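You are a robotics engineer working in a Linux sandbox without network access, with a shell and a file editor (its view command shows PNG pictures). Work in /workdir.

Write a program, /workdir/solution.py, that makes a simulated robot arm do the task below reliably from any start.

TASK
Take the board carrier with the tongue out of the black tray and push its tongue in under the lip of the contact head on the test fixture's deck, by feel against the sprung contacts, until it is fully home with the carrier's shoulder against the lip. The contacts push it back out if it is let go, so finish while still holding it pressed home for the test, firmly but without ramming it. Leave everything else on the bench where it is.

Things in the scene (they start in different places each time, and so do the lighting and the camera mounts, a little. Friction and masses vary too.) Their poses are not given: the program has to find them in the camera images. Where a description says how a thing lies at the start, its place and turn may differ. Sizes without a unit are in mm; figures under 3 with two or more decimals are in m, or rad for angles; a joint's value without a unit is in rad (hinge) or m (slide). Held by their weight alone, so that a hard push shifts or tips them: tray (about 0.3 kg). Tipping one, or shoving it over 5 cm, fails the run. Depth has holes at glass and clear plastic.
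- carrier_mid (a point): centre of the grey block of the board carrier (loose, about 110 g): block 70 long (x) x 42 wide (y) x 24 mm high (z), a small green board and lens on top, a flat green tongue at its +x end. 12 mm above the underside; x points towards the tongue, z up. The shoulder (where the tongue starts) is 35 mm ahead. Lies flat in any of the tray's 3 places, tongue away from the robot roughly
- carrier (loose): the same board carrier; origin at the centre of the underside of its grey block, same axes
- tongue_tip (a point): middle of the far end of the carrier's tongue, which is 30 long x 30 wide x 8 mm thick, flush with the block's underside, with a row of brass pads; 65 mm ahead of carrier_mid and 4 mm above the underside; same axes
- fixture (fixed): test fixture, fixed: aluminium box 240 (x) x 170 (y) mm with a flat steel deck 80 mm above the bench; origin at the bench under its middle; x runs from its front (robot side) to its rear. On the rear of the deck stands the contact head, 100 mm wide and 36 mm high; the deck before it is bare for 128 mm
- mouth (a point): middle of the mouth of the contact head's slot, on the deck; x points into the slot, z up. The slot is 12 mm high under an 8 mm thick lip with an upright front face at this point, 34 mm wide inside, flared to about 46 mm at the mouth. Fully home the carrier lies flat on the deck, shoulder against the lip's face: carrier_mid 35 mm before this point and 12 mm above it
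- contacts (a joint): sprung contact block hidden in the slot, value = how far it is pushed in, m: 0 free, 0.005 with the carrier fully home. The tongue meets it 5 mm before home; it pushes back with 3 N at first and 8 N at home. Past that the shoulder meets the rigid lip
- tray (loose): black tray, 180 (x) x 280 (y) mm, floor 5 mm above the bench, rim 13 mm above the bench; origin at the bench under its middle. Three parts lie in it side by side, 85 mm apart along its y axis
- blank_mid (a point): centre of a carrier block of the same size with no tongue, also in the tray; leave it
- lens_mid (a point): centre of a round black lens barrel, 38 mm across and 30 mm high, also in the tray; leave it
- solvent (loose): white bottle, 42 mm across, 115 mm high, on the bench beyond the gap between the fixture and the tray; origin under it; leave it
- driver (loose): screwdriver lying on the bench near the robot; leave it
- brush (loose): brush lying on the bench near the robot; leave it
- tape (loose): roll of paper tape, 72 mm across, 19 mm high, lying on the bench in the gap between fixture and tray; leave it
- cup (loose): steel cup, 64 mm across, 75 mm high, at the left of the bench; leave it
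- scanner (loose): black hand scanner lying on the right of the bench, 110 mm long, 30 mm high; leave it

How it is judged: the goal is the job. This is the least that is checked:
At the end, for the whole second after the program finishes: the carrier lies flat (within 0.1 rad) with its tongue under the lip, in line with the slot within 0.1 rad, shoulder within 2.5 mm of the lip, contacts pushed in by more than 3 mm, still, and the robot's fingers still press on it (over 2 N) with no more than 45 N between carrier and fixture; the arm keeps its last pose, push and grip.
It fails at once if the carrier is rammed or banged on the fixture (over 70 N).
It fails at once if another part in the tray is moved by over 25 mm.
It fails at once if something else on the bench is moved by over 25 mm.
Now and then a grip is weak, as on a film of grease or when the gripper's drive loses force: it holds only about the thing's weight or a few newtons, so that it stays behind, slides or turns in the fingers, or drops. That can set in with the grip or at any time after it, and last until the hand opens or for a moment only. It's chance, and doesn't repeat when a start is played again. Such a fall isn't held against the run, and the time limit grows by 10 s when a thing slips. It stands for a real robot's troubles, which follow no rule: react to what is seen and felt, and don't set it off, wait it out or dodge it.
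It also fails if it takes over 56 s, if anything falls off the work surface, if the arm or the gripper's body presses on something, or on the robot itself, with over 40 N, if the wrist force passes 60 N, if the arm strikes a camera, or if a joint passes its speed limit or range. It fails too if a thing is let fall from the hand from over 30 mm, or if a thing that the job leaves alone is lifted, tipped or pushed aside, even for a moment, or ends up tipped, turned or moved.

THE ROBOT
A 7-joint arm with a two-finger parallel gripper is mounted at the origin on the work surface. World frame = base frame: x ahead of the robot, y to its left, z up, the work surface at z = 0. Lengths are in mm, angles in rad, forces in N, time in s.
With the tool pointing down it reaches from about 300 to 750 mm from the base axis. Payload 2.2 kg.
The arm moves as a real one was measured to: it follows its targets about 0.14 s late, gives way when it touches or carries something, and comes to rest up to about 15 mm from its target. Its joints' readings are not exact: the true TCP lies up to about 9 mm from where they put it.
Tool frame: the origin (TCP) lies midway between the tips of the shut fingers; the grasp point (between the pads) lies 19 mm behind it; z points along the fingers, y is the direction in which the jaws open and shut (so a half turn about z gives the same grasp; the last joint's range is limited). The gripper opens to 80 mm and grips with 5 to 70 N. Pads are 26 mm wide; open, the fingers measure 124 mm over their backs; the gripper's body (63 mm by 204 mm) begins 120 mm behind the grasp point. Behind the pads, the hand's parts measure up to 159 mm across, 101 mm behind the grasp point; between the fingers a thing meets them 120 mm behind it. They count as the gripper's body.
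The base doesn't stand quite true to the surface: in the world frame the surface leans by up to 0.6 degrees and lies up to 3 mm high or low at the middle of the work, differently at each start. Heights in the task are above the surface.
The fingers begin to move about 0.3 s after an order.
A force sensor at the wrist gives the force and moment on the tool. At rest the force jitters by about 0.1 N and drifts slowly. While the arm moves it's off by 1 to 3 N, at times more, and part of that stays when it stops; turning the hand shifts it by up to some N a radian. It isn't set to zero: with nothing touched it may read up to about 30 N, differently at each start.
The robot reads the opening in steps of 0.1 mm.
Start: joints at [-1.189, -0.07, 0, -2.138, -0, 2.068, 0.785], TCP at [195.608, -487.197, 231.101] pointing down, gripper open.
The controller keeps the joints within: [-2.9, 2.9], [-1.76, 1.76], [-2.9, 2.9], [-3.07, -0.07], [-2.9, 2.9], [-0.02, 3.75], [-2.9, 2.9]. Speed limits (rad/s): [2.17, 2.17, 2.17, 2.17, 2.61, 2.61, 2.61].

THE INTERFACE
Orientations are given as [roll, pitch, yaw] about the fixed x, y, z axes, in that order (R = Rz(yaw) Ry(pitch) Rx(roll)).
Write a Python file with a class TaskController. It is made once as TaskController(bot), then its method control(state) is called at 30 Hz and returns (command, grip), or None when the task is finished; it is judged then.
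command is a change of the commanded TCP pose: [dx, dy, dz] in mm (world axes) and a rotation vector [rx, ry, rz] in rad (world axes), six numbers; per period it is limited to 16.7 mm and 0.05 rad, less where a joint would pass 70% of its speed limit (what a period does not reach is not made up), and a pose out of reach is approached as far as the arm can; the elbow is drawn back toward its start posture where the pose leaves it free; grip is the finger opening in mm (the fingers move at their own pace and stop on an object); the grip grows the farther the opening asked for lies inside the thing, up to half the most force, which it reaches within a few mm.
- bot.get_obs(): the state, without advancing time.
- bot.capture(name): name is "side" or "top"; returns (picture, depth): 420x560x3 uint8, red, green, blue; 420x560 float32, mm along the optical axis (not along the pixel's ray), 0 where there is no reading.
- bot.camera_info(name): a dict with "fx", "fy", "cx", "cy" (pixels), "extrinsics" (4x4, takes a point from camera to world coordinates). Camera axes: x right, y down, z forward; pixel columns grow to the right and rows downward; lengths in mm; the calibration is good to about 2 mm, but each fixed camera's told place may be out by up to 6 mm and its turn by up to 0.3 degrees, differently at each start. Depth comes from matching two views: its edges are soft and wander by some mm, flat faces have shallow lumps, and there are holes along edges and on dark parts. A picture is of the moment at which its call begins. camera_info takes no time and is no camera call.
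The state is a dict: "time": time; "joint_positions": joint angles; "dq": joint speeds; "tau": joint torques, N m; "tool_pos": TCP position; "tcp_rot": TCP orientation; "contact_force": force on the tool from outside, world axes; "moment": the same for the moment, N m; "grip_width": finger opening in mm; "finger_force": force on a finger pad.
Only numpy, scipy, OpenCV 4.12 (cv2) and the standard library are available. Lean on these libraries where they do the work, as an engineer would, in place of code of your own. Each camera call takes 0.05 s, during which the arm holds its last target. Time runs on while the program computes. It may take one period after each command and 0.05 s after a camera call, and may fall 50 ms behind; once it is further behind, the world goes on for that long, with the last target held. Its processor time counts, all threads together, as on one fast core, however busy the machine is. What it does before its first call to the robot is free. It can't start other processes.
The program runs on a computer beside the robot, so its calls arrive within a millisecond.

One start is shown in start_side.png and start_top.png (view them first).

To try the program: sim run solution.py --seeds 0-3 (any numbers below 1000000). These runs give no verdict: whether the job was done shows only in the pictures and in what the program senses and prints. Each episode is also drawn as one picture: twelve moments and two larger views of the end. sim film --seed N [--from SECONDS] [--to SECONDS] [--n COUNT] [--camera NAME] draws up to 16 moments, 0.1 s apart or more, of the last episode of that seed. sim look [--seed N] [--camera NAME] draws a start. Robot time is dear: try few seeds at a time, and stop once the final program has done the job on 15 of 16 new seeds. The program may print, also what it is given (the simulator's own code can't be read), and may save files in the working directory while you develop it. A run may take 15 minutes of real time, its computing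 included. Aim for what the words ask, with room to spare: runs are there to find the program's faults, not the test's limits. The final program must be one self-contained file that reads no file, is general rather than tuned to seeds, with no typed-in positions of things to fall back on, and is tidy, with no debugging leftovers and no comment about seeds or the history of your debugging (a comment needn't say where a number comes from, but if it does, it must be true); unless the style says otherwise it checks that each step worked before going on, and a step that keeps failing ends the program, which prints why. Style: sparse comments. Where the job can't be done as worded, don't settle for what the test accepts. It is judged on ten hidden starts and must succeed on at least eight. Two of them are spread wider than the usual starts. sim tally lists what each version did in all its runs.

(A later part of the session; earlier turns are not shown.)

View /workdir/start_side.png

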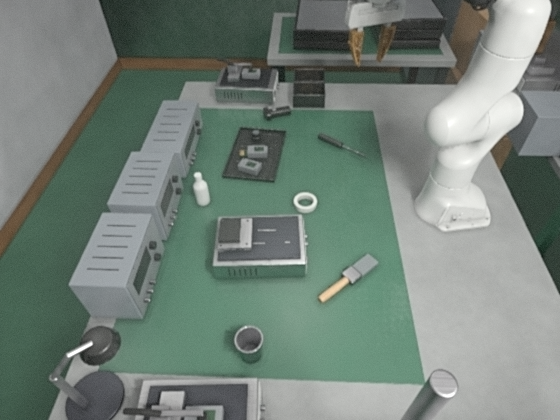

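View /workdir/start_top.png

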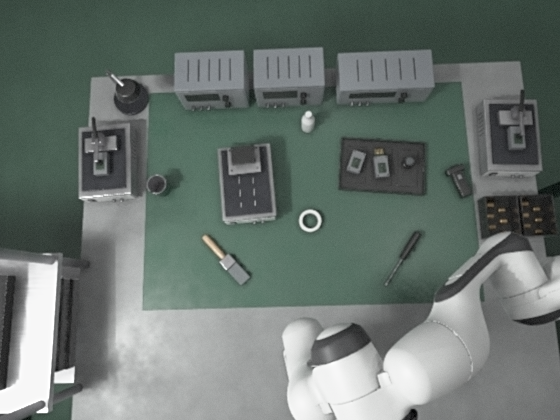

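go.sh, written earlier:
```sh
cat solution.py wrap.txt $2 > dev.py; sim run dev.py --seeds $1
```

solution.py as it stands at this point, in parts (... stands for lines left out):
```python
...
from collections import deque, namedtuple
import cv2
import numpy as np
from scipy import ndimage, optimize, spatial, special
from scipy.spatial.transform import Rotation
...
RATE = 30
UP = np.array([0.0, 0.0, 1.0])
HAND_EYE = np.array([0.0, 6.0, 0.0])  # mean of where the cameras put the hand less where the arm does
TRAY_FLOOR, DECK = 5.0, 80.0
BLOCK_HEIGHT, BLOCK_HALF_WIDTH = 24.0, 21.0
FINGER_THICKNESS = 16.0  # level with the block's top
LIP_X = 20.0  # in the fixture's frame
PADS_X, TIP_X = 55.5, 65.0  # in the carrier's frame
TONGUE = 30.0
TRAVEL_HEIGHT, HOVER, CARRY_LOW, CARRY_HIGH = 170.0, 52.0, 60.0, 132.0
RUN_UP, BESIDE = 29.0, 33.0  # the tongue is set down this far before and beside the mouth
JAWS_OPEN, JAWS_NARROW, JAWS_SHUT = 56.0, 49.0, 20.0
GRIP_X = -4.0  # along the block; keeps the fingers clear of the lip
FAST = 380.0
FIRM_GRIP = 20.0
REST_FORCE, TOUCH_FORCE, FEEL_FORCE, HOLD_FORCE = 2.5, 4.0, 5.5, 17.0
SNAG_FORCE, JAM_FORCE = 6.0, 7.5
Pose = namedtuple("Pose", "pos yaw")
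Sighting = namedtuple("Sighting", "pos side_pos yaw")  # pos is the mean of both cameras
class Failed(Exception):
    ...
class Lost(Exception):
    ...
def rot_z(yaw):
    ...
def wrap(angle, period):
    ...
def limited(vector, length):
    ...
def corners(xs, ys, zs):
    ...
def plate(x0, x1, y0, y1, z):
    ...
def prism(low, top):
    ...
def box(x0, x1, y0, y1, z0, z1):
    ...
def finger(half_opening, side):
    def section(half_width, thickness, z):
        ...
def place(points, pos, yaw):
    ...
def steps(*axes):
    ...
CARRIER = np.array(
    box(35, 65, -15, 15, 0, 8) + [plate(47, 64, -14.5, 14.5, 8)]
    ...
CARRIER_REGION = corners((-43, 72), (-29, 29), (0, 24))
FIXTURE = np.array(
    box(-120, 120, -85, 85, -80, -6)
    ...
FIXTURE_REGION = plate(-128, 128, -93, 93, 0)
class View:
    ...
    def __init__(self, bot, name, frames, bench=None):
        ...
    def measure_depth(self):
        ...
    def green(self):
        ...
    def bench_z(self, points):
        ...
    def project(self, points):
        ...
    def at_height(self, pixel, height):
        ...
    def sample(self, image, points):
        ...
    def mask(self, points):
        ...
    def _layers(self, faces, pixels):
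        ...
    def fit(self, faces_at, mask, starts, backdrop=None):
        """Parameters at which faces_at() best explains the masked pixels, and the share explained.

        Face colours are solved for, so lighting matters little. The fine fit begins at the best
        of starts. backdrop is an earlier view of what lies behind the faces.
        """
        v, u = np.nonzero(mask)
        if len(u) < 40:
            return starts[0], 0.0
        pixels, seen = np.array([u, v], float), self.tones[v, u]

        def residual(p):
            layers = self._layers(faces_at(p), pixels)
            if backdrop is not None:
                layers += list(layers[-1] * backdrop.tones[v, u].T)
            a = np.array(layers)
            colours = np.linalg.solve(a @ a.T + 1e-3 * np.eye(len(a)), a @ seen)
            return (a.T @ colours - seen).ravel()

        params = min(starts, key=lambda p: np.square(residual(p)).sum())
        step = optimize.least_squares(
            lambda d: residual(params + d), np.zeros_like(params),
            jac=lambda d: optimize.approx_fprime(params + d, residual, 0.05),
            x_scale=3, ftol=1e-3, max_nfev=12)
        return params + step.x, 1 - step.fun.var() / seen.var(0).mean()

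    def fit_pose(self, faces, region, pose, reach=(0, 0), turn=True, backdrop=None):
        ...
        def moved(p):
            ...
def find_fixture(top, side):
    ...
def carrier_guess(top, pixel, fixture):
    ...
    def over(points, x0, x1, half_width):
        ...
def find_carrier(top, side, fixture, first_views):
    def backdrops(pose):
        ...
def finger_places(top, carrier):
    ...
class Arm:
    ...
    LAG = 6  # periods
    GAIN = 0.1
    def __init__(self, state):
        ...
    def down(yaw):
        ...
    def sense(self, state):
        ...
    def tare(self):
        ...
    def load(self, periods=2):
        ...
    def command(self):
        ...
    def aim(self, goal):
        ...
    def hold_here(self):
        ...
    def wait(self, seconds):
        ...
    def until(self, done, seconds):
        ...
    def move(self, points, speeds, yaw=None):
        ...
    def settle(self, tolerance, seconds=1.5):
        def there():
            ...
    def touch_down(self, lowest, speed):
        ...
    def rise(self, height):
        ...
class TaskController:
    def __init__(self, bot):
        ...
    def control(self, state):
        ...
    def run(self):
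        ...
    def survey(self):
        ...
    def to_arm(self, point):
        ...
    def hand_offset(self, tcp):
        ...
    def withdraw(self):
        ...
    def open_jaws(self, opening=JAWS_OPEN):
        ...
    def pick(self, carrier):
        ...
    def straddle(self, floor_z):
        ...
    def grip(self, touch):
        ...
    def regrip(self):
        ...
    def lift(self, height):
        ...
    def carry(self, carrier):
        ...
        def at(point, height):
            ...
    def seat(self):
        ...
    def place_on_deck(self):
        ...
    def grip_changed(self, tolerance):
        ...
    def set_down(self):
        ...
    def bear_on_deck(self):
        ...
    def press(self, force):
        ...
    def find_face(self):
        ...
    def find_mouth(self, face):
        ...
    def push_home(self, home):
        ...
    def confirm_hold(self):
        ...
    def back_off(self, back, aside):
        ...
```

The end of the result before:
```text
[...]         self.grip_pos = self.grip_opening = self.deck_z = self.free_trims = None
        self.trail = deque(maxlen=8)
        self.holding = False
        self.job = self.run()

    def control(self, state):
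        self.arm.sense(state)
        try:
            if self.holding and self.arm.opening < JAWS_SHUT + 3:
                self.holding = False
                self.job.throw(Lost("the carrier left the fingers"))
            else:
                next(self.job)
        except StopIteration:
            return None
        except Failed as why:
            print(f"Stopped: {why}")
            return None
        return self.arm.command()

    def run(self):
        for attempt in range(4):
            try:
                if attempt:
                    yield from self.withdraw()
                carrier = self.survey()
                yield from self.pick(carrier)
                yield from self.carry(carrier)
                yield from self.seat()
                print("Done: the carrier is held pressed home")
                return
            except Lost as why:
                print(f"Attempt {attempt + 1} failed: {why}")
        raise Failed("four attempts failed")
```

```bash
cd /workdir && sim run solution.py --seeds 204-207 2>&1 | tail -60
```

```text
seed 204: ran (24.39 s, 0.72 s of it while the program computed)
  peaks (forces smoothed over 0.04 s; joint_speed as a share of its limit): {'wrist_N': 17.01, 'joint_speed': 0.25}
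  printed:
    Done: the carrier is held pressed home
seed 205: ran (24.29 s, 0.62 s of it while the program computed)
  peaks (forces smoothed over 0.04 s; joint_speed as a share of its limit): {'wrist_N': 17.85, 'joint_speed': 0.28}
  printed:
    Done: the carrier is held pressed home
seed 206: ran (24.41 s, 0.74 s of it while the program computed)
  peaks (forces smoothed over 0.04 s; joint_speed as a share of its limit): {'wrist_N': 17.65, 'joint_speed': 0.32}
  printed:
    Done: the carrier is held pressed home
seed 207: ran (24.54 s, 0.68 s of it while the program computed)
  peaks (forces smoothed over 0.04 s; joint_speed as a share of its limit): {'wrist_N': 17.96, 'joint_speed': 0.26}
  printed:
    Done: the carrier is held pressed home
seed 204 drawn, picture: /workdir/pics/film_97_204.png
seed 205 drawn, picture: /workdir/pics/film_97_205.png
seed 206 drawn, picture: /workdir/pics/film_97_206.png
seed 207 drawn, picture: /workdir/pics/film_97_207.png
4 run
```

```bash
cd /workdir && sim run solution.py --seeds 208-211 2>&1 | tail -60
```

```text
seed 208: ran (24.72 s, 0.53 s of it while the program computed)
  peaks (forces smoothed over 0.04 s; joint_speed as a share of its limit): {'wrist_N': 17.68, 'joint_speed': 0.29}
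  printed:
    Done: the carrier is held pressed home
seed 209: ran (3.1 s, 0.6 s of it while the program computed)
  peaks (forces smoothed over 0.04 s; joint_speed as a share of its limit): {'wrist_N': 0.05, 'joint_speed': 0.0}
  printed:
    Attempt 1 failed: no carrier lying face up in view
    Attempt 2 failed: no carrier lying face up in view
    Attempt 3 failed: no carrier lying face up in view
    Attempt 4 failed: no carrier lying face up in view
    Stopped: four attempts failed
seed 210: ran (24.42 s, 0.39 s of it while the program computed)
  peaks (forces smoothed over 0.04 s; joint_speed as a share of its limit): {'wrist_N': 17.64, 'joint_speed': 0.29}
  printed:
    Done: the carrier is held pressed home
seed 211: ran (25.34 s, 0.51 s of it while the program computed)
  peaks (forces smoothed over 0.04 s; joint_speed as a share of its limit): {'wrist_N': 17.77, 'joint_speed': 0.38}
  printed:
    Done: the carrier is held pressed home
seed 208 drawn, picture: /workdir/pics/film_101_208.png
seed 210 drawn, picture: /workdir/pics/film_101_210.png
seed 211 drawn, picture: /workdir/pics/film_101_211.png
4 run
```

```bash
cd /workdir && sim look --seed 209 --camera top; ls; ls data | head -80; cat wrap.txt; cat go.sh
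```

```text
picture: /workdir/pics/look_1.png
cal.py
cal2.py
cal3.py
cap.py
data
dev.py
exp1.py
go.sh
inj.txt
inj2.txt
inj3.txt
lg.py
lg2.py
lg3.py
mv.py
off.py
old
percep.py
pics
rp.py
rp2.py
rp3.py
rp4.py
rp5.py
rp6.py
solution.py
start_side.png
start_top.png
t1.py
t2.py
t3.py
t4.py
t5.py
t6.py
v1.py
v2.py
v3.py
v4.py
v5.py
view.py
vis.py
wrap.txt
cap176126.pkl
cap179148.pkl
cap181678.pkl
cap182111.pkl
cap183101.pkl
cap187517.pkl
cap188885.pkl
cap190152.pkl
cap190197.pkl
cap192889.pkl
cap193392.pkl
cap194290.pkl
cap194846.pkl
cap195190.pkl
cap196257.pkl
cap204350.pkl
cap207340.pkl
cap210328.pkl
cap211045.pkl
cap215001.pkl
cap215330.pkl
cap215851.pkl
cap220996.pkl
cap221113.pkl
exp189.pkl
exp192.pkl
exp198.pkl
run17088.pkl
run17612.pkl
run17914.pkl
run18167.pkl
run18210.pkl
run18211.pkl
run18310.pkl
run18751.pkl
run18888.pkl
run18969.pkl
run19015.pkl
run19019.pkl
run19048.pkl
run19080.pkl
run19090.pkl
run19106.pkl
run19288.pkl
run19291.pkl
run19339.pkl
run19429.pkl
run19484.pkl
run19519.pkl
run19625.pkl
run19859.pkl
run20103.pkl
run20435.pkl
run20734.pkl
run21032.pkl
run21104.pkl
run21500.pkl
run21533.pkl
run21585.pkl
run21784.pkl
run22099.pkl
run22111.pkl
run22363.pkl
run22763.pkl
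run22830.pkl

import pickle as _pk, os as _os
np.set_printoptions(precision=1,suppress=True,linewidth=200)
_TC=TaskController
class _Bot:
    def __init__(s,b):s.b=b;s.shots=[]
    def get_obs(s):return s.b.get_obs()
    def camera_info(s,n):return s.b.camera_info(n)
    def capture(s,n):
        r=s.b.capture(n);s.shots.append((n,r));return r
_of=View.fit;_sc=[0]
def _fit(*a,**k):
    r=_of(*a,**k);_sc[0]=r[1];return r
View.fit=_fit
class TaskController(_TC):
    def __init__(s,bot):
        super().__init__(_Bot(bot));s.log=[];s.looks=[]
    def tag(s):
        g=s.job;t=[]
        while g is not None:t.append(g.gi_code.co_name);g=g.gi_yieldfrom
        return '.'.join(t[1:])
    def rec(s,kind,n,r,**k):
        s.looks.append(dict(kind=kind,st=s.st,shots=s.bot.shots[n:],r=r,**k))
    def survey(s):
        n=len(s.bot.shots)
        try:r=super().survey()
        finally:s.rec('survey',n,None)
        print('  t=%.1f fixture'%s.st['time'],s.fixture.pos,round(s.fixture.yaw,2),'carrier',r.pos,round(r.yaw,2));return r
    def hand_offset(s,h):
        n=len(s.bot.shots);r=super().hand_offset(h);s.rec('hand',n,r,h=h);print('  t=%.1f hand'%s.st['time'],r,'%.2f'%_sc[0]);return r
    def find_face(s):
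        p=s.place_on_deck();r=yield from super().find_face();s.face=r;s.p0=s.place_on_deck();print('  t=%.1f face after'%s.st['time'],s.p0-p,'side',s.side_of_slot);return r
    def find_mouth(s,f):
        yield from super().find_mouth(f);s.p1=s.place_on_deck();print('  t=%.1f mouth after'%s.st['time'],s.p1-s.p0)
    def push_home(s,h):
        try:yield from super().push_home(h)
        finally:print('  t=%.1f end: past home %.1f, lateral from entry %.1f'%(s.st['time'],s.place_on_deck()[0]-h,(s.p1-s.place_on_deck())[1]*s.side_of_slot))
    def control(s,st):
        s.st=st;r=super().control(st);a=s.arm
        s.log.append(dict(st,goal=a.goal.copy(),c=a.sent_pos.copy(),tilt=(a.rot*a.down(a.yaw).inv()).as_rotvec(),load=a.load(1),tag=s.tag()))
        if r is None or 55.5<st['time']<55.54:
            key='%d'%(s.bot.camera_info('top')['extrinsics'][0,3]*100)
            print('  END',key,'t=%.1f F'%st['time'],a.load(6)[0]@s.slot,'tilt',s.log[-1]['tilt']*1000,'w',a.opening,'sq %.0f'%a.squeeze)
            print('  first pad contact',[l['grip_width'] for l in s.log if ('straddle.until' in l['tag'] or l['tag'].startswith('pick.grip.until')) and l['finger_force']>.05][:1],'narrow at %.1f above floor'%([l['tool_pos'][2] for l in s.log if 'straddle.until' in l['tag']][-1]-[l['tool_pos'][2] for l in s.log if 'straddle' in l['tag']][-1]))
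            _pk.dump(dict(end=[s.bot.capture('top') for _ in range(3)],log=s.log,looks=s.looks,slot=s.slot,info={n:s.bot.camera_info(n) for n in('top','side')}),open('/workdir/data/run%s.pkl'%key,'wb'))
        return r
cat solution.py wrap.txt $2 > dev.py; sim run dev.py --seeds $1
```

View /workdir/pics/look_1.png

```bash
cd /workdir && cat cap.py; for f in rp.py rp4.py rp5.py rp6.py; do echo "== $f"; cat $f; done; ls data | wc -l
```

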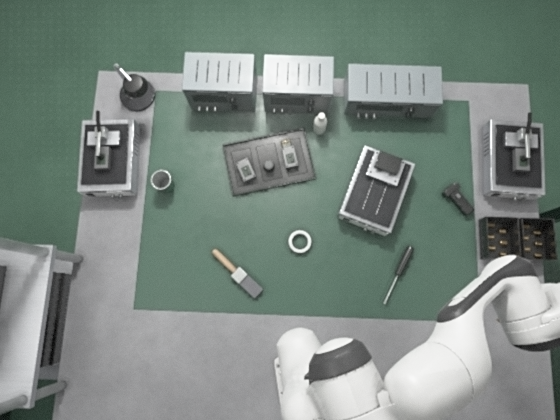

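```text
import numpy as np, pickle, glob
class TaskController:
    def __init__(s,bot):
        s.bot=bot
    def control(s,st):
        b=s.bot
        d={'st':st}
        for n in('top','side'):
            d[n]=[b.capture(n) for _ in range(3)]
            d[n+'_i']=b.camera_info(n)
        k="%d"%(d["top_i"]["extrinsics"][0,3]*1000)
        pickle.dump(d,open(f'/workdir/data/cap{k}.pkl','wb'))
        print(k)
        return None
== rp.py
import pickle,glob,sys,numpy as np,cv2,solution as S
np.set_printoptions(precision=1,suppress=True,linewidth=200)
class Bot:
    def __init__(s,d):s.d=d;s.set(d['looks'][0])
    def set(s,l):s.l=l;s.q={n:[r for m,r in l['shots'] if m==n] for n in('top','side')};s.k=0
    def get_obs(s):return s.l['st']
    def capture(s,n):s.k+=1;return s.q[n][s.k%len(s.q[n])]
    def camera_info(s,n):return s.d['info'][n]
def load(key):
    d=pickle.load(open(f'data/run{key}.pkl','rb'));b=Bot(d);c=S.TaskController(b);c.k=c.survey();return d,b,c
if __name__=='__main__':
  ofit=S.View.fit;last={}
  def fit(s,f,mask,scans,backdrop=None):
    r=ofit(s,f,mask,scans,backdrop);last.update(v=s,f=f,m=mask,p=r[0],sc=r[1]);return r
  S.View.fit=fit;rows=[]
  for key in sys.argv[1:]:
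    d,b,c=load(key);row=[]
    L=[l for l in d['looks'] if l['kind']=='deck'];L=L[:2]+L[-1:]
    for l in L:
        b.set(l);c.arm.sense(l['st']);c.deck_z=l['deck_z'];c.tip_gap=l['tip_gap']
        try:print(key,c.look_at_deck(),last['sc'])
        except Exception as e:print(e)
        V=last['v'];u,v=V.project(l['st']['tool_pos']+[0,0,15]).astype(int);K=7
        im=V.rgb*1.4*np.where(last['m'],1,.55)[...,None]
        im=cv2.resize(im[v-22:v+22,u-44:u+38].clip(0,255).astype('u1'),None,fx=K,fy=K,interpolation=cv2.INTER_CUBIC)
        for q in V.project(last['f'](last['p'])):
            e=np.roll(q,-1,0)-q
            if e[0,0]*e[1,1]<e[0,1]*e[1,0]:cv2.polylines(im,[((q-[u-44,v-22]+.5)*K).astype('i4')],True,(255,0,0),1)
        row.append(im)
    rows.append(np.hstack(row))
  cv2.imwrite('pics/a.png',np.vstack(rows)[...,::-1])
== rp4.py
from rp import *
ofit=S.View.fit;last={}
def fit(s,f,mask,scans,backdrop=None):
    r=ofit(s,f,mask,scans,backdrop);last.update(v=s,f=f,m=mask,p=r[0],sc=r[1]);return r
S.View.fit=fit;T=[]
for f in sorted(glob.glob('data/run*.pkl')):
    key=f[8:-4];d,b,c=load(key)
    for i,l in enumerate(d['looks']):
        b.set(l)
        if l['kind']=='survey' and i:
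            try:c.survey()
            except S.Lost:pass
        if l['kind']!='hand':continue
        c.arm.sense(l['st']);r=c.hand_offset(l['h'])
        V=last['v'];u,v=V.project(l['st']['tool_pos']+[0,0,15]).astype(int);K=6
        im=V.rgb*1.4*np.where(last['m'],1,.55)[...,None]
        im=cv2.resize(im[v-30:v+30,u-30:u+30].clip(0,255).astype('u1'),None,fx=K,fy=K,interpolation=cv2.INTER_CUBIC)
        for q in V.project(last['f'](last['p'])):
            e=np.roll(q,-1,0)-q
            if e[0,0]*e[1,1]<e[0,1]*e[1,0]:cv2.polylines(im,[((q-[u-30,v-30]+.5)*K).astype('i4')],True,(255,0,0),1)
        cv2.putText(im,'%s %s %.2f'%(key,last['p'],last['sc']),(3,18),0,.6,(255,255,0),2);T.append(im)
T+=[T[0]*0]*(-len(T)%5)
cv2.imwrite('pics/b.png',np.vstack([np.hstack(T[i:i+5]) for i in range(0,len(T),5)])[...,::-1])
== rp5.py
import pickle,glob,numpy as np,cv2,solution as S
class Bot:
    def __init__(s,d):s.d=d;s.k=0
    def get_obs(s):return s.d['st']
    def capture(s,n):s.k+=1;return s.d[n][s.k%len(s.d[n])]
    def camera_info(s,n):return s.d[n+'_i']
T=[]
for f in sorted(glob.glob('data/cap*.pkl')):
    c=S.TaskController(Bot(pickle.load(open(f,'rb'))));k=c.survey();V=c.first_views[0];K=1.3
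    im=cv2.resize(V.rgb[70:260,120:480].clip(0,255).astype('u1'),None,fx=K,fy=K,interpolation=cv2.INTER_CUBIC)
    for M,o,z in((S.plate(-120,120,-85,85,0),c.fixture,0),(S.plate(-40,70,-26,26,20),k,0)):
        q=V.project(S.place(M,2*o.pos-o.side_pos,o.yaw));cv2.polylines(im,[((q-[120,70]+.5)*K).astype('i4')],True,(255,0,0),1)
    T.append(im)
cv2.imwrite('pics/b.png',np.vstack([np.hstack(T[i:i+4]) for i in range(0,len(T),4)])[...,::-1])
== rp6.py
import pickle,glob,numpy as np,cv2,solution as S
from scipy import ndimage as ni
class Bot:
    def __init__(s,d):s.d=d;s.k=0
    def get_obs(s):return s.d['st']
    def capture(s,n):s.k+=1;return s.d[n][s.k%len(s.d[n])]
    def camera_info(s,n):return s.d[n+'_i']
T=[]
for f in sorted(glob.glob('data/cap*.pkl'))+sorted(glob.glob('old/cap*.pkl')):
    c=S.TaskController(Bot(pickle.load(open(f,'rb'))));k=c.survey();V=c.first_views[0];p=2*k.pos-k.side_pos
    X,Y=np.meshgrid(np.arange(75,-60,-1.),np.arange(110,-110,-1.),indexing='ij')
    P=S.place(np.dstack([X,Y,0*X+24]),p,k.yaw);uv=V.project(P).astype('f4')
    im=cv2.remap(V.rgb,uv[...,0],uv[...,1],cv2.INTER_CUBIC)*1.5;h=V.sample(V.height,P)-5
    w=cv2.GaussianBlur(V.rgb[..., 0] - V.rgb[..., 2], (0, 0), 1);u,v=V.project(S.place(np.array([55.,0,8]),p,k.yaw)).round().astype(int)
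    o=(h>14)&(abs(Y)>32)&(abs(X+4)<19)
    print(f[-10:],'warm %.0f area %d'%(w[v-2:v+3,u-2:u+3].max(),(w[v-9:v+10,u-9:u+10]>10).sum()),'D',[abs(Y[o&(Y*s>0)]).min() if (o&(Y*s>0)).any() else 99 for s in(1,-1)])
    im=np.ascontiguousarray(im.clip(0,255).astype('u1'));cs,_=cv2.findContours((h>14).astype('u1'),cv2.RETR_LIST,1);cv2.drawContours(im,cs,-1,(0,120,255))
    for s in(1,-1):cv2.rectangle(im,(110-s*31,66),(110-s*47,92),(255,0,0))
    T.append(cv2.resize(im,None,fx=1.4,fy=1.4))
T+=[T[0]*0]*(-len(T)%6)
cv2.imwrite('pics/b.png',np.vstack([np.hstack(T[i:i+6]) for i in range(0,len(T),6)])[...,::-1])
65
```

```bash
cd /workdir && sim run cap.py --seeds 209 | tail -8
```

```text
seed 209: ran (1.6 s)
  peaks (forces smoothed over 0.04 s; joint_speed as a share of its limit): {'wrist_N': 0.04, 'joint_speed': 0.0}
  printed:
    191312
1 run
```

```bash
cd /workdir && cat > d1.py <<'E'
import pickle,sys,numpy as np,cv2,solution as S
from scipy import ndimage
np.set_printoptions(precision=1,suppress=True,linewidth=200)
class Bot:
    def __init__(s,d):s.d=d;s.k=0
    def get_obs(s):return s.d['st']
    def capture(s,n):s.k+=1;return s.d[n][s.k%len(s.d[n])]
    def camera_info(s,n):return s.d[n+'_i']
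c=S.TaskController(Bot(pickle.load(open('data/cap191312.pkl','rb'))))
try:print(c.survey())
except Exception as e:print(e)
top=c.top;print(c.fixture)
warmth = cv2.GaussianBlur(top.rgb[..., 0] - top.rgb[..., 2], (0, 0), 1)
brass = cv2.morphologyEx(warmth, cv2.MORPH_TOPHAT, np.ones((17, 17), np.uint8))
labels, count = ndimage.label((brass > 7) & (warmth > 4) & ndimage.binary_fill_holes(top.in_reach))
areas = np.bincount(labels.ravel())
for l in range(1,count+1):
    v,u=np.nonzero(labels==l);px=np.average([u, v], axis=1, weights=brass[v, u])
    g=S.carrier_guess(top,px,c.fixture) if areas[l]>5 else None
    print(l,areas[l],px,g)
    if g is not None:
        p,s=top.fit_pose(S.CARRIER,S.CARRIER_REGION,g);print('   ',p,s,top.project(S.place(np.array([S.PADS_X,0,8]),*p)))
sl=np.s_[120:200,250:330]
ims=[top.rgb[sl]*1.3,np.dstack([warmth[sl]*4+100]*3),np.dstack([top.height[sl]*5+40]*3),np.dstack([top.in_reach[sl]*255]*3)]
cv2.imwrite('pics/a.png',cv2.resize(np.hstack(ims).clip(0,255).astype('u1'),None,fx=5,fy=5,interpolation=cv2.INTER_NEAREST)[...,::-1])
print(top.points[143,285],top.points[155,289])
E
python3 d1.py
```

View /workdir/pics/a.png

```text
no carrier lying face up in view
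Sighting(pos=array([ 537.5, -212.9,   80. ]), side_pos=array([ 536.1, -207.8,   80. ]), yaw=np.float64(-0.34497802288375073))
1 63 [285.  141.6] Pose(pos=array([651.7,  59.3,   5. ]), yaw=np.float64(0.29840734641020994))
    Pose(pos=array([647.1,  59.6,   5. ]), yaw=np.float64(0.31152835125789413)) 0.620239751111673 [284.7 142.9]
2 317 [224.  260.4] None
[698.7  75.5  14.2] [653.   60.8  27.6]
```

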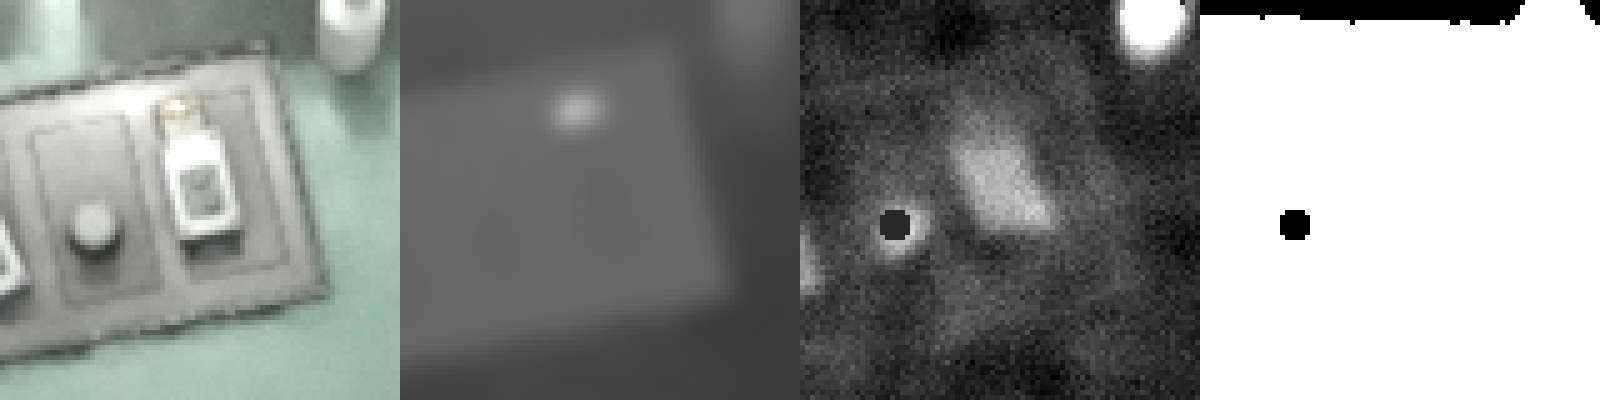

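```bash
cd /workdir && cat > d2.py <<'E'
import pickle,glob,numpy as np,cv2,solution as S
from scipy import ndimage
np.set_printoptions(precision=1,suppress=True,linewidth=200)
class Bot:
    def __init__(s,d):s.d=d;s.k=0
    def get_obs(s):return s.d['st']
    def capture(s,n):s.k+=1;return s.d[n][s.k%len(s.d[n])]
    def camera_info(s,n):return s.d[n+'_i']
import rp
ofp=S.View.fit_pose;calls=[]
def fp(s,faces,*a,**k):
    r=ofp(s,faces,*a,**k)
    calls.append((s,faces is S.CARRIER,r));return r
S.View.fit_pose=fp
def tile(V,pose,txt):
    u,v=V.project(pose.pos+[10,0,10]).astype(int);K=6;R=24
    im=cv2.resize(V.rgb[v-R:v+R,u-R:u+R].clip(0,255).astype('u1'),None,fx=K,fy=K,interpolation=cv2.INTER_CUBIC)
    for q in V.project(S.place(S.CARRIER,*pose)):
        e=np.roll(q,-1,0)-q
        if e[0,0]*e[1,1]<e[0,1]*e[1,0]:cv2.polylines(im,[((q-[u-R,v-R]+.5)*K).astype('i4')],True,(255,0,0),1)
    cv2.putText(im,txt,(3,18),0,.6,(255,255,0),2);return im
T=[]
def one(c,name):
    calls.clear()
    try:c.survey();ok='ok'
    except Exception as e:ok=str(e)
    tops=[r for V,k,r in calls if k and V is c.top];sides=[r for V,k,r in calls if k and V is c.side]
    print(name,ok,'fix',['%.2f'%r[1] for V,k,r in calls if not k],'top',['%.2f'%r[1] for r in tops],'side',['%.2f'%r[1] for r in sides])
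    for p,s in tops:
        if s<.8:T.append(tile(c.top,p,'%s %.2f'%(name,s)))
for f in sorted(glob.glob('data/cap*.pkl'))+sorted(glob.glob('old/cap*.pkl')):
    one(S.TaskController(Bot(pickle.load(open(f,'rb')))),f[-10:-4])
for f in sorted(glob.glob('data/run*.pkl')):
    d=pickle.load(open(f,'rb'));b=rp.Bot(d);c=S.TaskController(b)
    for i,l in enumerate(d['looks']):
        if l['kind']=='survey':b.set(l);one(c,f[8:-4]+'.%d'%i)
T+=[T[0]*0]*(-len(T)%5)
cv2.imwrite('pics/b.png',np.vstack([np.hstack(T[i:i+5]) for i in range(0,len(T),5)])[...,::-1])
E
python3 d2.py
```

View /workdir/pics/b.png

```text
176126 ok fix ['0.79', '0.79'] top ['0.87'] side ['0.86']
179148 ok fix ['0.89', '0.79'] top ['0.89'] side ['0.93']
181678 ok fix ['0.83', '0.79'] top ['0.88'] side ['0.77']
182111 ok fix ['0.91', '0.72'] top ['0.88'] side ['0.90']
183101 ok fix ['0.82', '0.84'] top ['0.92'] side ['0.90']
187517 ok fix ['0.83', '0.81'] top ['0.88'] side ['0.91']
188885 ok fix ['0.92', '0.87'] top ['0.97'] side ['0.92']
190152 ok fix ['0.89', '0.79'] top ['0.91'] side ['0.88']
190197 ok fix ['0.92', '0.84'] top ['0.95'] side ['0.88']
191312 no carrier lying face up in view fix ['0.83', '0.82'] top ['0.62'] side []
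192889 ok fix ['0.89', '0.80'] top ['0.91'] side ['0.91']
193392 ok fix ['0.74', '0.82'] top ['0.92'] side ['0.93']
194290 ok fix ['0.80', '0.79'] top ['0.92'] side ['0.78']
194846 ok fix ['0.89', '0.82'] top ['0.90'] side ['0.93']
195190 ok fix ['0.88', '0.86'] top ['0.92'] side ['0.93']
196257 ok fix ['0.78', '0.86'] top ['0.90'] side ['0.91']
204350 ok fix ['0.86', '0.77'] top ['0.87'] side ['0.89']
207340 ok fix ['0.80', '0.63'] top ['0.81'] side ['0.85']
210328 ok fix ['0.80', '0.75'] top ['0.83'] side ['0.89']
211045 ok fix ['0.91', '0.87'] top ['0.93'] side ['0.83']
215001 ok fix ['0.95', '0.88'] top ['0.92'] side ['0.91']
215330 ok fix ['0.89', '0.79'] top ['0.91'] side ['0.76']
215851 ok fix ['0.91', '0.87'] top ['0.93'] side ['0.91']
220996 ok fix ['0.86', '0.67'] top ['0.88'] side ['0.82']
221113 ok fix ['0.90', '0.73'] top ['0.88'] side ['0.86']
d/cap0 ok fix ['0.86', '0.76'] top ['0.96'] side ['0.96']
d/cap1 ok fix ['0.89', '0.91'] top ['0.94'] side ['0.88']
170889 ok fix ['0.84', '0.80'] top ['0.85'] side ['0.90']
189699 ok fix ['0.81', '0.86'] top ['0.90'] side ['0.78']
190489 ok fix ['0.93', '0.87'] top ['0.92', '0.63'] side ['0.91']
190805 ok fix ['0.83', '0.80'] top ['0.83'] side ['0.92']
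191061 ok fix ['0.90', '0.84'] top ['0.93'] side ['0.95']
201034 ok fix ['0.90', '0.76'] top ['0.93'] side ['0.82']
217849 ok fix ['0.93', '0.85'] top ['0.94'] side ['0.77']
228308 ok fix ['0.93', '0.86'] top ['0.91'] side ['0.57']
17088.0 ok fix ['0.84', '0.80'] top ['0.85'] side ['0.90']
17612.0 ok fix ['0.79', '0.79'] top ['0.87'] side ['0.86']
17914.0 ok fix ['0.89', '0.79'] top ['0.89'] side ['0.93']
18167.0 ok fix ['0.83', '0.79'] top ['0.88'] side ['0.77']
18210.0 ok fix ['0.93', '0.86'] top ['0.94'] side ['0.92']
18211.0 ok fix ['0.91', '0.72'] top ['0.88'] side ['0.90']
18310.0 ok fix ['0.82', '0.84'] top ['0.92'] side ['0.90']
18751.0 ok fix ['0.83', '0.81'] top ['0.88'] side ['0.91']
18888.0 ok fix ['0.92', '0.87'] top ['0.97'] side ['0.92']
18969.0 ok fix ['0.81', '0.86'] top ['0.91'] side ['0.78']
18969.2 ok fix [] top ['0.91'] side ['0.97']
19015.0 ok fix ['0.89', '0.79'] top ['0.91'] side ['0.88']
19019.0 ok fix ['0.92', '0.84'] top ['0.95'] side ['0.88']
19048.0 ok fix ['0.93', '0.87'] top ['0.92'] side ['0.91']
19048.2 ok fix [] top ['0.94'] side ['0.92']
19080.0 ok fix ['0.83', '0.80'] top ['0.83'] side ['0.92']
19080.2 ok fix [] top ['0.94'] side ['0.95']
19090.0 ok fix ['0.83', '0.74'] top ['0.88'] side ['0.83']
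19106.0 ok fix ['0.90', '0.84'] top ['0.93'] side ['0.95']
19106.2 ok fix [] top ['0.94'] side ['0.95']
19288.0 ok fix ['0.89', '0.80'] top ['0.91'] side ['0.91']
19291.0 ok fix ['0.86', '0.76'] top ['0.96'] side ['0.96']
19291.2 ok fix [] top ['0.91'] side ['0.92']
19339.0 ok fix ['0.74', '0.82'] top ['0.92'] side ['0.93']
19429.0 ok fix ['0.80', '0.79'] top ['0.92'] side ['0.78']
19484.0 ok fix ['0.89', '0.82'] top ['0.90'] side ['0.93']
19519.0 ok fix ['0.88', '0.86'] top ['0.92'] side ['0.93']
19625.0 ok fix ['0.78', '0.86'] top ['0.90'] side ['0.91']
19859.0 ok fix ['0.89', '0.90'] top ['0.94'] side ['0.88']
19859.2 ok fix [] top ['0.79'] side ['0.75']
20103.0 ok fix ['0.90', '0.76'] top ['0.93'] side ['0.82']
20435.0 ok fix ['0.86', '0.77'] top ['0.87'] side ['0.89']
20734.0 ok fix ['0.80', '0.65'] top ['0.81'] side ['0.85']
21032.0 ok fix ['0.80', '0.75'] top ['0.83'] side ['0.89']
21104.0 ok fix ['0.91', '0.87'] top ['0.93'] side ['0.84']
21500.0 ok fix ['0.95', '0.88'] top ['0.92'] side ['0.91']
21533.0 ok fix ['0.89', '0.79'] top ['0.90'] side ['0.76']
21533.2 ok fix [] top ['0.92'] side ['0.78']
21533.4 ok fix [] top ['0.92'] side ['0.80']
21585.0 ok fix ['0.91', '0.87'] top ['0.93'] side ['0.91']
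21784.0 ok fix ['0.93', '0.85'] top ['0.93'] side ['0.77']
21784.2 ok fix [] top ['0.91'] side ['0.93']
21784.3 ok fix [] top ['0.92'] side ['0.94']
21784.4 ok fix [] top ['0.92'] side ['0.94']
22099.0 ok fix ['0.86', '0.67'] top ['0.88'] side ['0.82']
22111.0 ok fix ['0.90', '0.73'] top ['0.88'] side ['0.86']
22363.0 ok fix ['0.92', '0.83'] top ['0.90'] side ['0.95']
22763.0 ok fix ['0.91', '0.81'] top ['0.93'] side ['0.91']
22830.0 ok fix ['0.93', '0.86'] top ['0.91'] side ['0.57']
```

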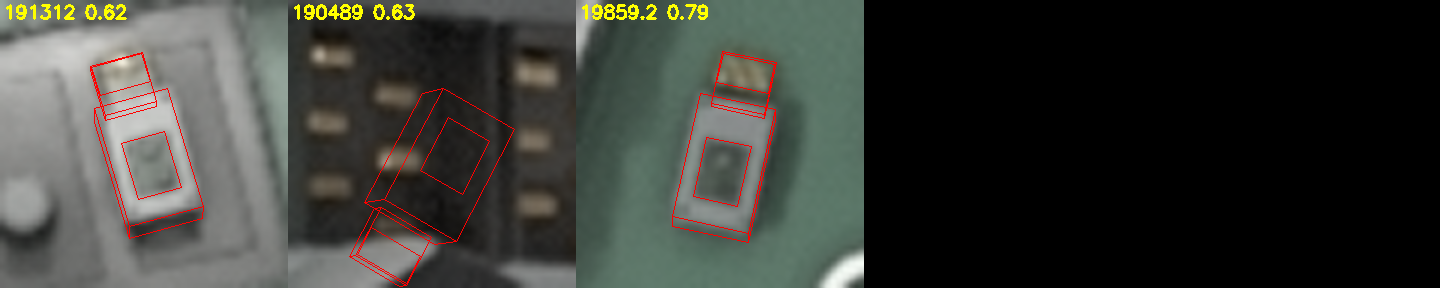

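```bash
cd /workdir && cp solution.py v6.py && python3 - <<'E'
s=open('solution.py').read()
s=s.replace("""        pixels, seen = np.array([u, v], float), self.tones[v, u]

        def residual(p):
            layers = self._layers(faces_at(p), pixels)
            if backdrop is not None:
                layers += list(layers[-1] * backdrop.tones[v, u].T)
            a = np.array(layers)
""","""        pixels, seen = np.array([u, v], float), self.tones[v, u]
        glare = list((pixels - pixels.mean(1, keepdims=True)) / 10)  # brightness may slope across the mask

        def residual(p):
            layers = self._layers(faces_at(p), pixels)
            if backdrop is not None:
                layers += list(layers[-1] * backdrop.tones[v, u].T)
            a = np.array(layers + glare)
""")
open('sg.py','w').write(s)
E
cat > d3.py <<'E'
import pickle,glob,numpy as np,cv2,solution as S,sg as G
from scipy import ndimage
np.set_printoptions(precision=1,suppress=True,linewidth=200)
class Bot:
    def __init__(s,d):s.d=d;s.k=0
    def get_obs(s):return s.d['st']
    def capture(s,n):s.k+=1;return s.d[n][s.k%len(s.d[n])]
    def camera_info(s,n):return s.d[n+'_i']
calls=[]
for M in(S,G):
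    def mk(M):
        ofp=M.View.fit_pose
        def fp(s,faces,*a,**k):
            r=ofp(s,faces,*a,**k);calls.append((s,faces is M.CARRIER,r));return r
        M.View.fit_pose=fp
    mk(M)
for f in sorted(glob.glob('data/cap*.pkl'))+sorted(glob.glob('old/cap*.pkl')):
    o=[]
    for M in(S,G):
        c=M.TaskController(Bot(pickle.load(open(f,'rb'))));calls.clear()
        try:c.survey()
        except Exception as e:pass
        tops=[r for V,k,r in calls if k and V is c.top];sides=[r for V,k,r in calls if k and V is c.side]
        b=max(tops,key=lambda r:r[1]);o.append((b[0],c.fixture,['%.2f'%r[1] for r in tops],['%.2f'%r[1] for r in sides]))
    print(f[-10:-4],o[0][2:],o[1][2:],o[1][0].pos-o[0][0].pos,'%.3f'%(o[1][0].yaw-o[0][0].yaw),'fix',o[1][1].pos-o[0][1].pos,'%.3f'%(o[1][1].yaw-o[0][1].yaw))
E
python3 d3.py
```

```text
176126 (['0.87'], ['0.86']) (['0.87'], ['0.87']) [ 0.1 -0.2  0. ] 0.000 fix [-0.1 -0.   0. ] 0.000
179148 (['0.89'], ['0.93']) (['0.93'], ['0.93']) [ 0.2 -0.5  0. ] -0.009 fix [-0.2  0.7  0. ] 0.001
181678 (['0.88'], ['0.77']) (['0.93'], ['0.92']) [0.2 0.4 0. ] -0.001 fix [0.1 0.1 0. ] -0.001
182111 (['0.88'], ['0.90']) (['0.93'], ['0.91']) [-0.1  0.4  0. ] 0.005 fix [ 0. -0.  0.] -0.000
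183101 (['0.92'], ['0.90']) (['0.95'], ['0.91']) [-0.1 -0.4  0. ] 0.000 fix [-0.1  0.1  0. ] -0.001
187517 (['0.88'], ['0.91']) (['0.93'], ['0.93']) [0.4 0.1 0. ] -0.011 fix [-0.2  0.3  0. ] -0.000
188885 (['0.97'], ['0.92']) (['0.97'], ['0.93']) [-0.   0.1  0. ] -0.001 fix [-0.1 -0.   0. ] 0.001
190152 (['0.91'], ['0.88']) (['0.93'], ['0.89']) [0.1 0.3 0. ] -0.001 fix [0.  0.1 0. ] -0.000
190197 (['0.95'], ['0.88']) (['0.96'], ['0.91']) [-0.1  0.2  0. ] -0.001 fix [ 0. -0.  0.] 0.000
191312 (['0.62'], []) (['0.88'], ['0.95']) [ 0.7 -0.8  0. ] -0.054 fix [-0.1 -0.2  0. ] 0.001
192889 (['0.91'], ['0.91']) (['0.93'], ['0.92']) [ 0.2 -0.3  0. ] -0.003 fix [-0.2 -0.3  0. ] 0.001
193392 (['0.92'], ['0.93']) (['0.96'], ['0.94']) [ 0.2 -0.2  0. ] 0.001 fix [-0.2  0.1  0. ] 0.000
194290 (['0.92'], ['0.78']) (['0.95'], ['0.87']) [-0.1 -0.4  0. ] -0.001 fix [-0.1 -0.2  0. ] -0.001
194846 (['0.90'], ['0.93']) (['0.91'], ['0.94']) [ 0.1 -0.3  0. ] -0.002 fix [-0.2  0.6  0. ] 0.001
195190 (['0.92'], ['0.93']) (['0.95'], ['0.94']) [0.  0.2 0. ] 0.002 fix [-0.1 -0.   0. ] 0.001
196257 (['0.90'], ['0.91']) (['0.95'], ['0.94']) [ 0.1 -0.2  0. ] 0.003 fix [-0.3  0.1  0. ] -0.000
204350 (['0.87'], ['0.89']) (['0.94'], ['0.91']) [-0.1 -0.4  0. ] -0.008 fix [0.1 0.7 0. ] 0.001
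207340 (['0.81'], ['0.85']) (['0.91'], ['0.86']) [ 0.2 -0.6  0. ] 0.011 fix [-0.3 -0.   0. ] -0.002
210328 (['0.83'], ['0.89']) (['0.92'], ['0.93']) [ 0.  -0.9  0. ] -0.006 fix [-0.1  0.1  0. ] 0.001
211045 (['0.93'], ['0.83']) (['0.94'], ['0.84']) [-0.1 -0.2  0. ] 0.001 fix [-0.1  0.1  0. ] -0.001
215001 (['0.92'], ['0.91']) (['0.93'], ['0.93']) [0. 0. 0.] 0.001 fix [-0. -0.  0.] 0.000
215330 (['0.91'], ['0.76']) (['0.92'], ['0.80']) [ 0.1 -0.3  0. ] -0.000 fix [ 0.1 -0.1  0. ] 0.001
215851 (['0.93'], ['0.91']) (['0.95'], ['0.91']) [ 0.1 -0.2  0. ] -0.000 fix [-0.1  0.1  0. ] 0.000
220996 (['0.88'], ['0.82']) (['0.95'], ['0.85']) [ 0.3 -0.   0. ] 0.006 fix [0.  0.1 0. ] -0.002
221113 (['0.88'], ['0.86']) (['0.95'], ['0.92']) [ 0.4 -0.1  0. ] 0.007 fix [ 0.1 -0.   0. ] -0.001
d/cap0 (['0.96'], ['0.96']) (['0.96'], ['0.96']) [-0. -0.  0.] 0.000 fix [0.1 0.1 0. ] 0.001
d/cap1 (['0.94'], ['0.88']) (['0.95'], ['0.89']) [-0.  -0.3  0. ] -0.000 fix [-0.3  0.1  0. ] 0.001
170889 (['0.85'], ['0.90']) (['0.92'], ['0.92']) [0.4 0.2 0. ] -0.009 fix [-0.1  0.3  0. ] 0.001
189699 (['0.90'], ['0.78']) (['0.95'], ['0.87']) [-0.2 -0.4  0. ] 0.000 fix [0.  0.5 0. ] 0.001
190489 (['0.92', '0.63'], ['0.91']) (['0.95', '0.64'], ['0.91']) [0.1 0.2 0. ] -0.007 fix [-0.1 -0.   0. ] 0.001
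190805 (['0.83'], ['0.92']) (['0.93'], ['0.94']) [0.3 0.2 0. ] -0.014 fix [-0.1  0.   0. ] 0.001
191061 (['0.93'], ['0.95']) (['0.94'], ['0.96']) [-0. -0.  0.] -0.002 fix [-0.2  0.2  0. ] 0.001
201034 (['0.93'], ['0.82']) (['0.93'], ['0.83']) [-0.1 -0.1  0. ] 0.000 fix [-0.1 -0.4  0. ] 0.000
217849 (['0.94'], ['0.77']) (['0.95'], ['0.78']) [ 0.  -0.1  0. ] 0.006 fix [ 0.  -0.1  0. ] -0.000
228308 (['0.91'], ['0.57']) (['0.93'], ['0.58']) [0.2 0.3 0. ] 0.003 fix [-0.1 -0.   0. ] 0.000
```

```bash
cd /workdir && python3 - <<'E'
s=open('solution.py').read()
old="""        pixels, seen = np.array([u, v], float), self.tones[v, u]

        def residual(p):
            layers = self._layers(faces_at(p), pixels)
            if backdrop is not None:
                layers += list(layers[-1] * backdrop.tones[v, u].T)
            a = np.array(layers)
"""
new="""        pixels, seen = np.array([u, v], float), self.tones[v, u]
        glare = (pixels - pixels.mean(1, keepdims=True)) / 10  # brightness may slope across the mask

        def residual(p):
            layers = self._layers(faces_at(p), pixels)
            a = np.vstack([layers, glare if backdrop is None else layers[-1] * backdrop.tones[v, u].T])
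"""
assert old in s
open('solution.py','w').write(s.replace(old,new))
E
python3 d2.py | awk '{print $2}' | sort | uniq -c; sh go.sh 209 2>&1 | tail -30
```

```text
     84 ok
seed 209: ran (24.39 s, 0.28 s of it while the program computed)
  peaks (forces smoothed over 0.04 s; joint_speed as a share of its limit): {'wrist_N': 17.67, 'joint_speed': 0.38}
  printed:
      t=0.0 fixture [ 537.4 -213.1   80. ] -0.34 carrier [647.3  65.2   5. ] 0.26
      t=4.0 hand [-0.1 -9.3  0. ] 0.97
      t=17.1 face after [25.6 -0. ] side 1
      t=19.0 mouth after [  4.3 -22.1]
      t=22.9 end: past home 0.4, lateral from entry 5.1
    Done: the carrier is held pressed home
      END 19131 t=22.9 F [-17.4  -1.9   4.3] tilt [ 4.8 13.9  2.2] w 39.895 sq 35
      first pad contact [42.824] narrow at 13.5 above floor
seed 209 drawn, picture: /workdir/pics/film_103_209.png
1 run
```

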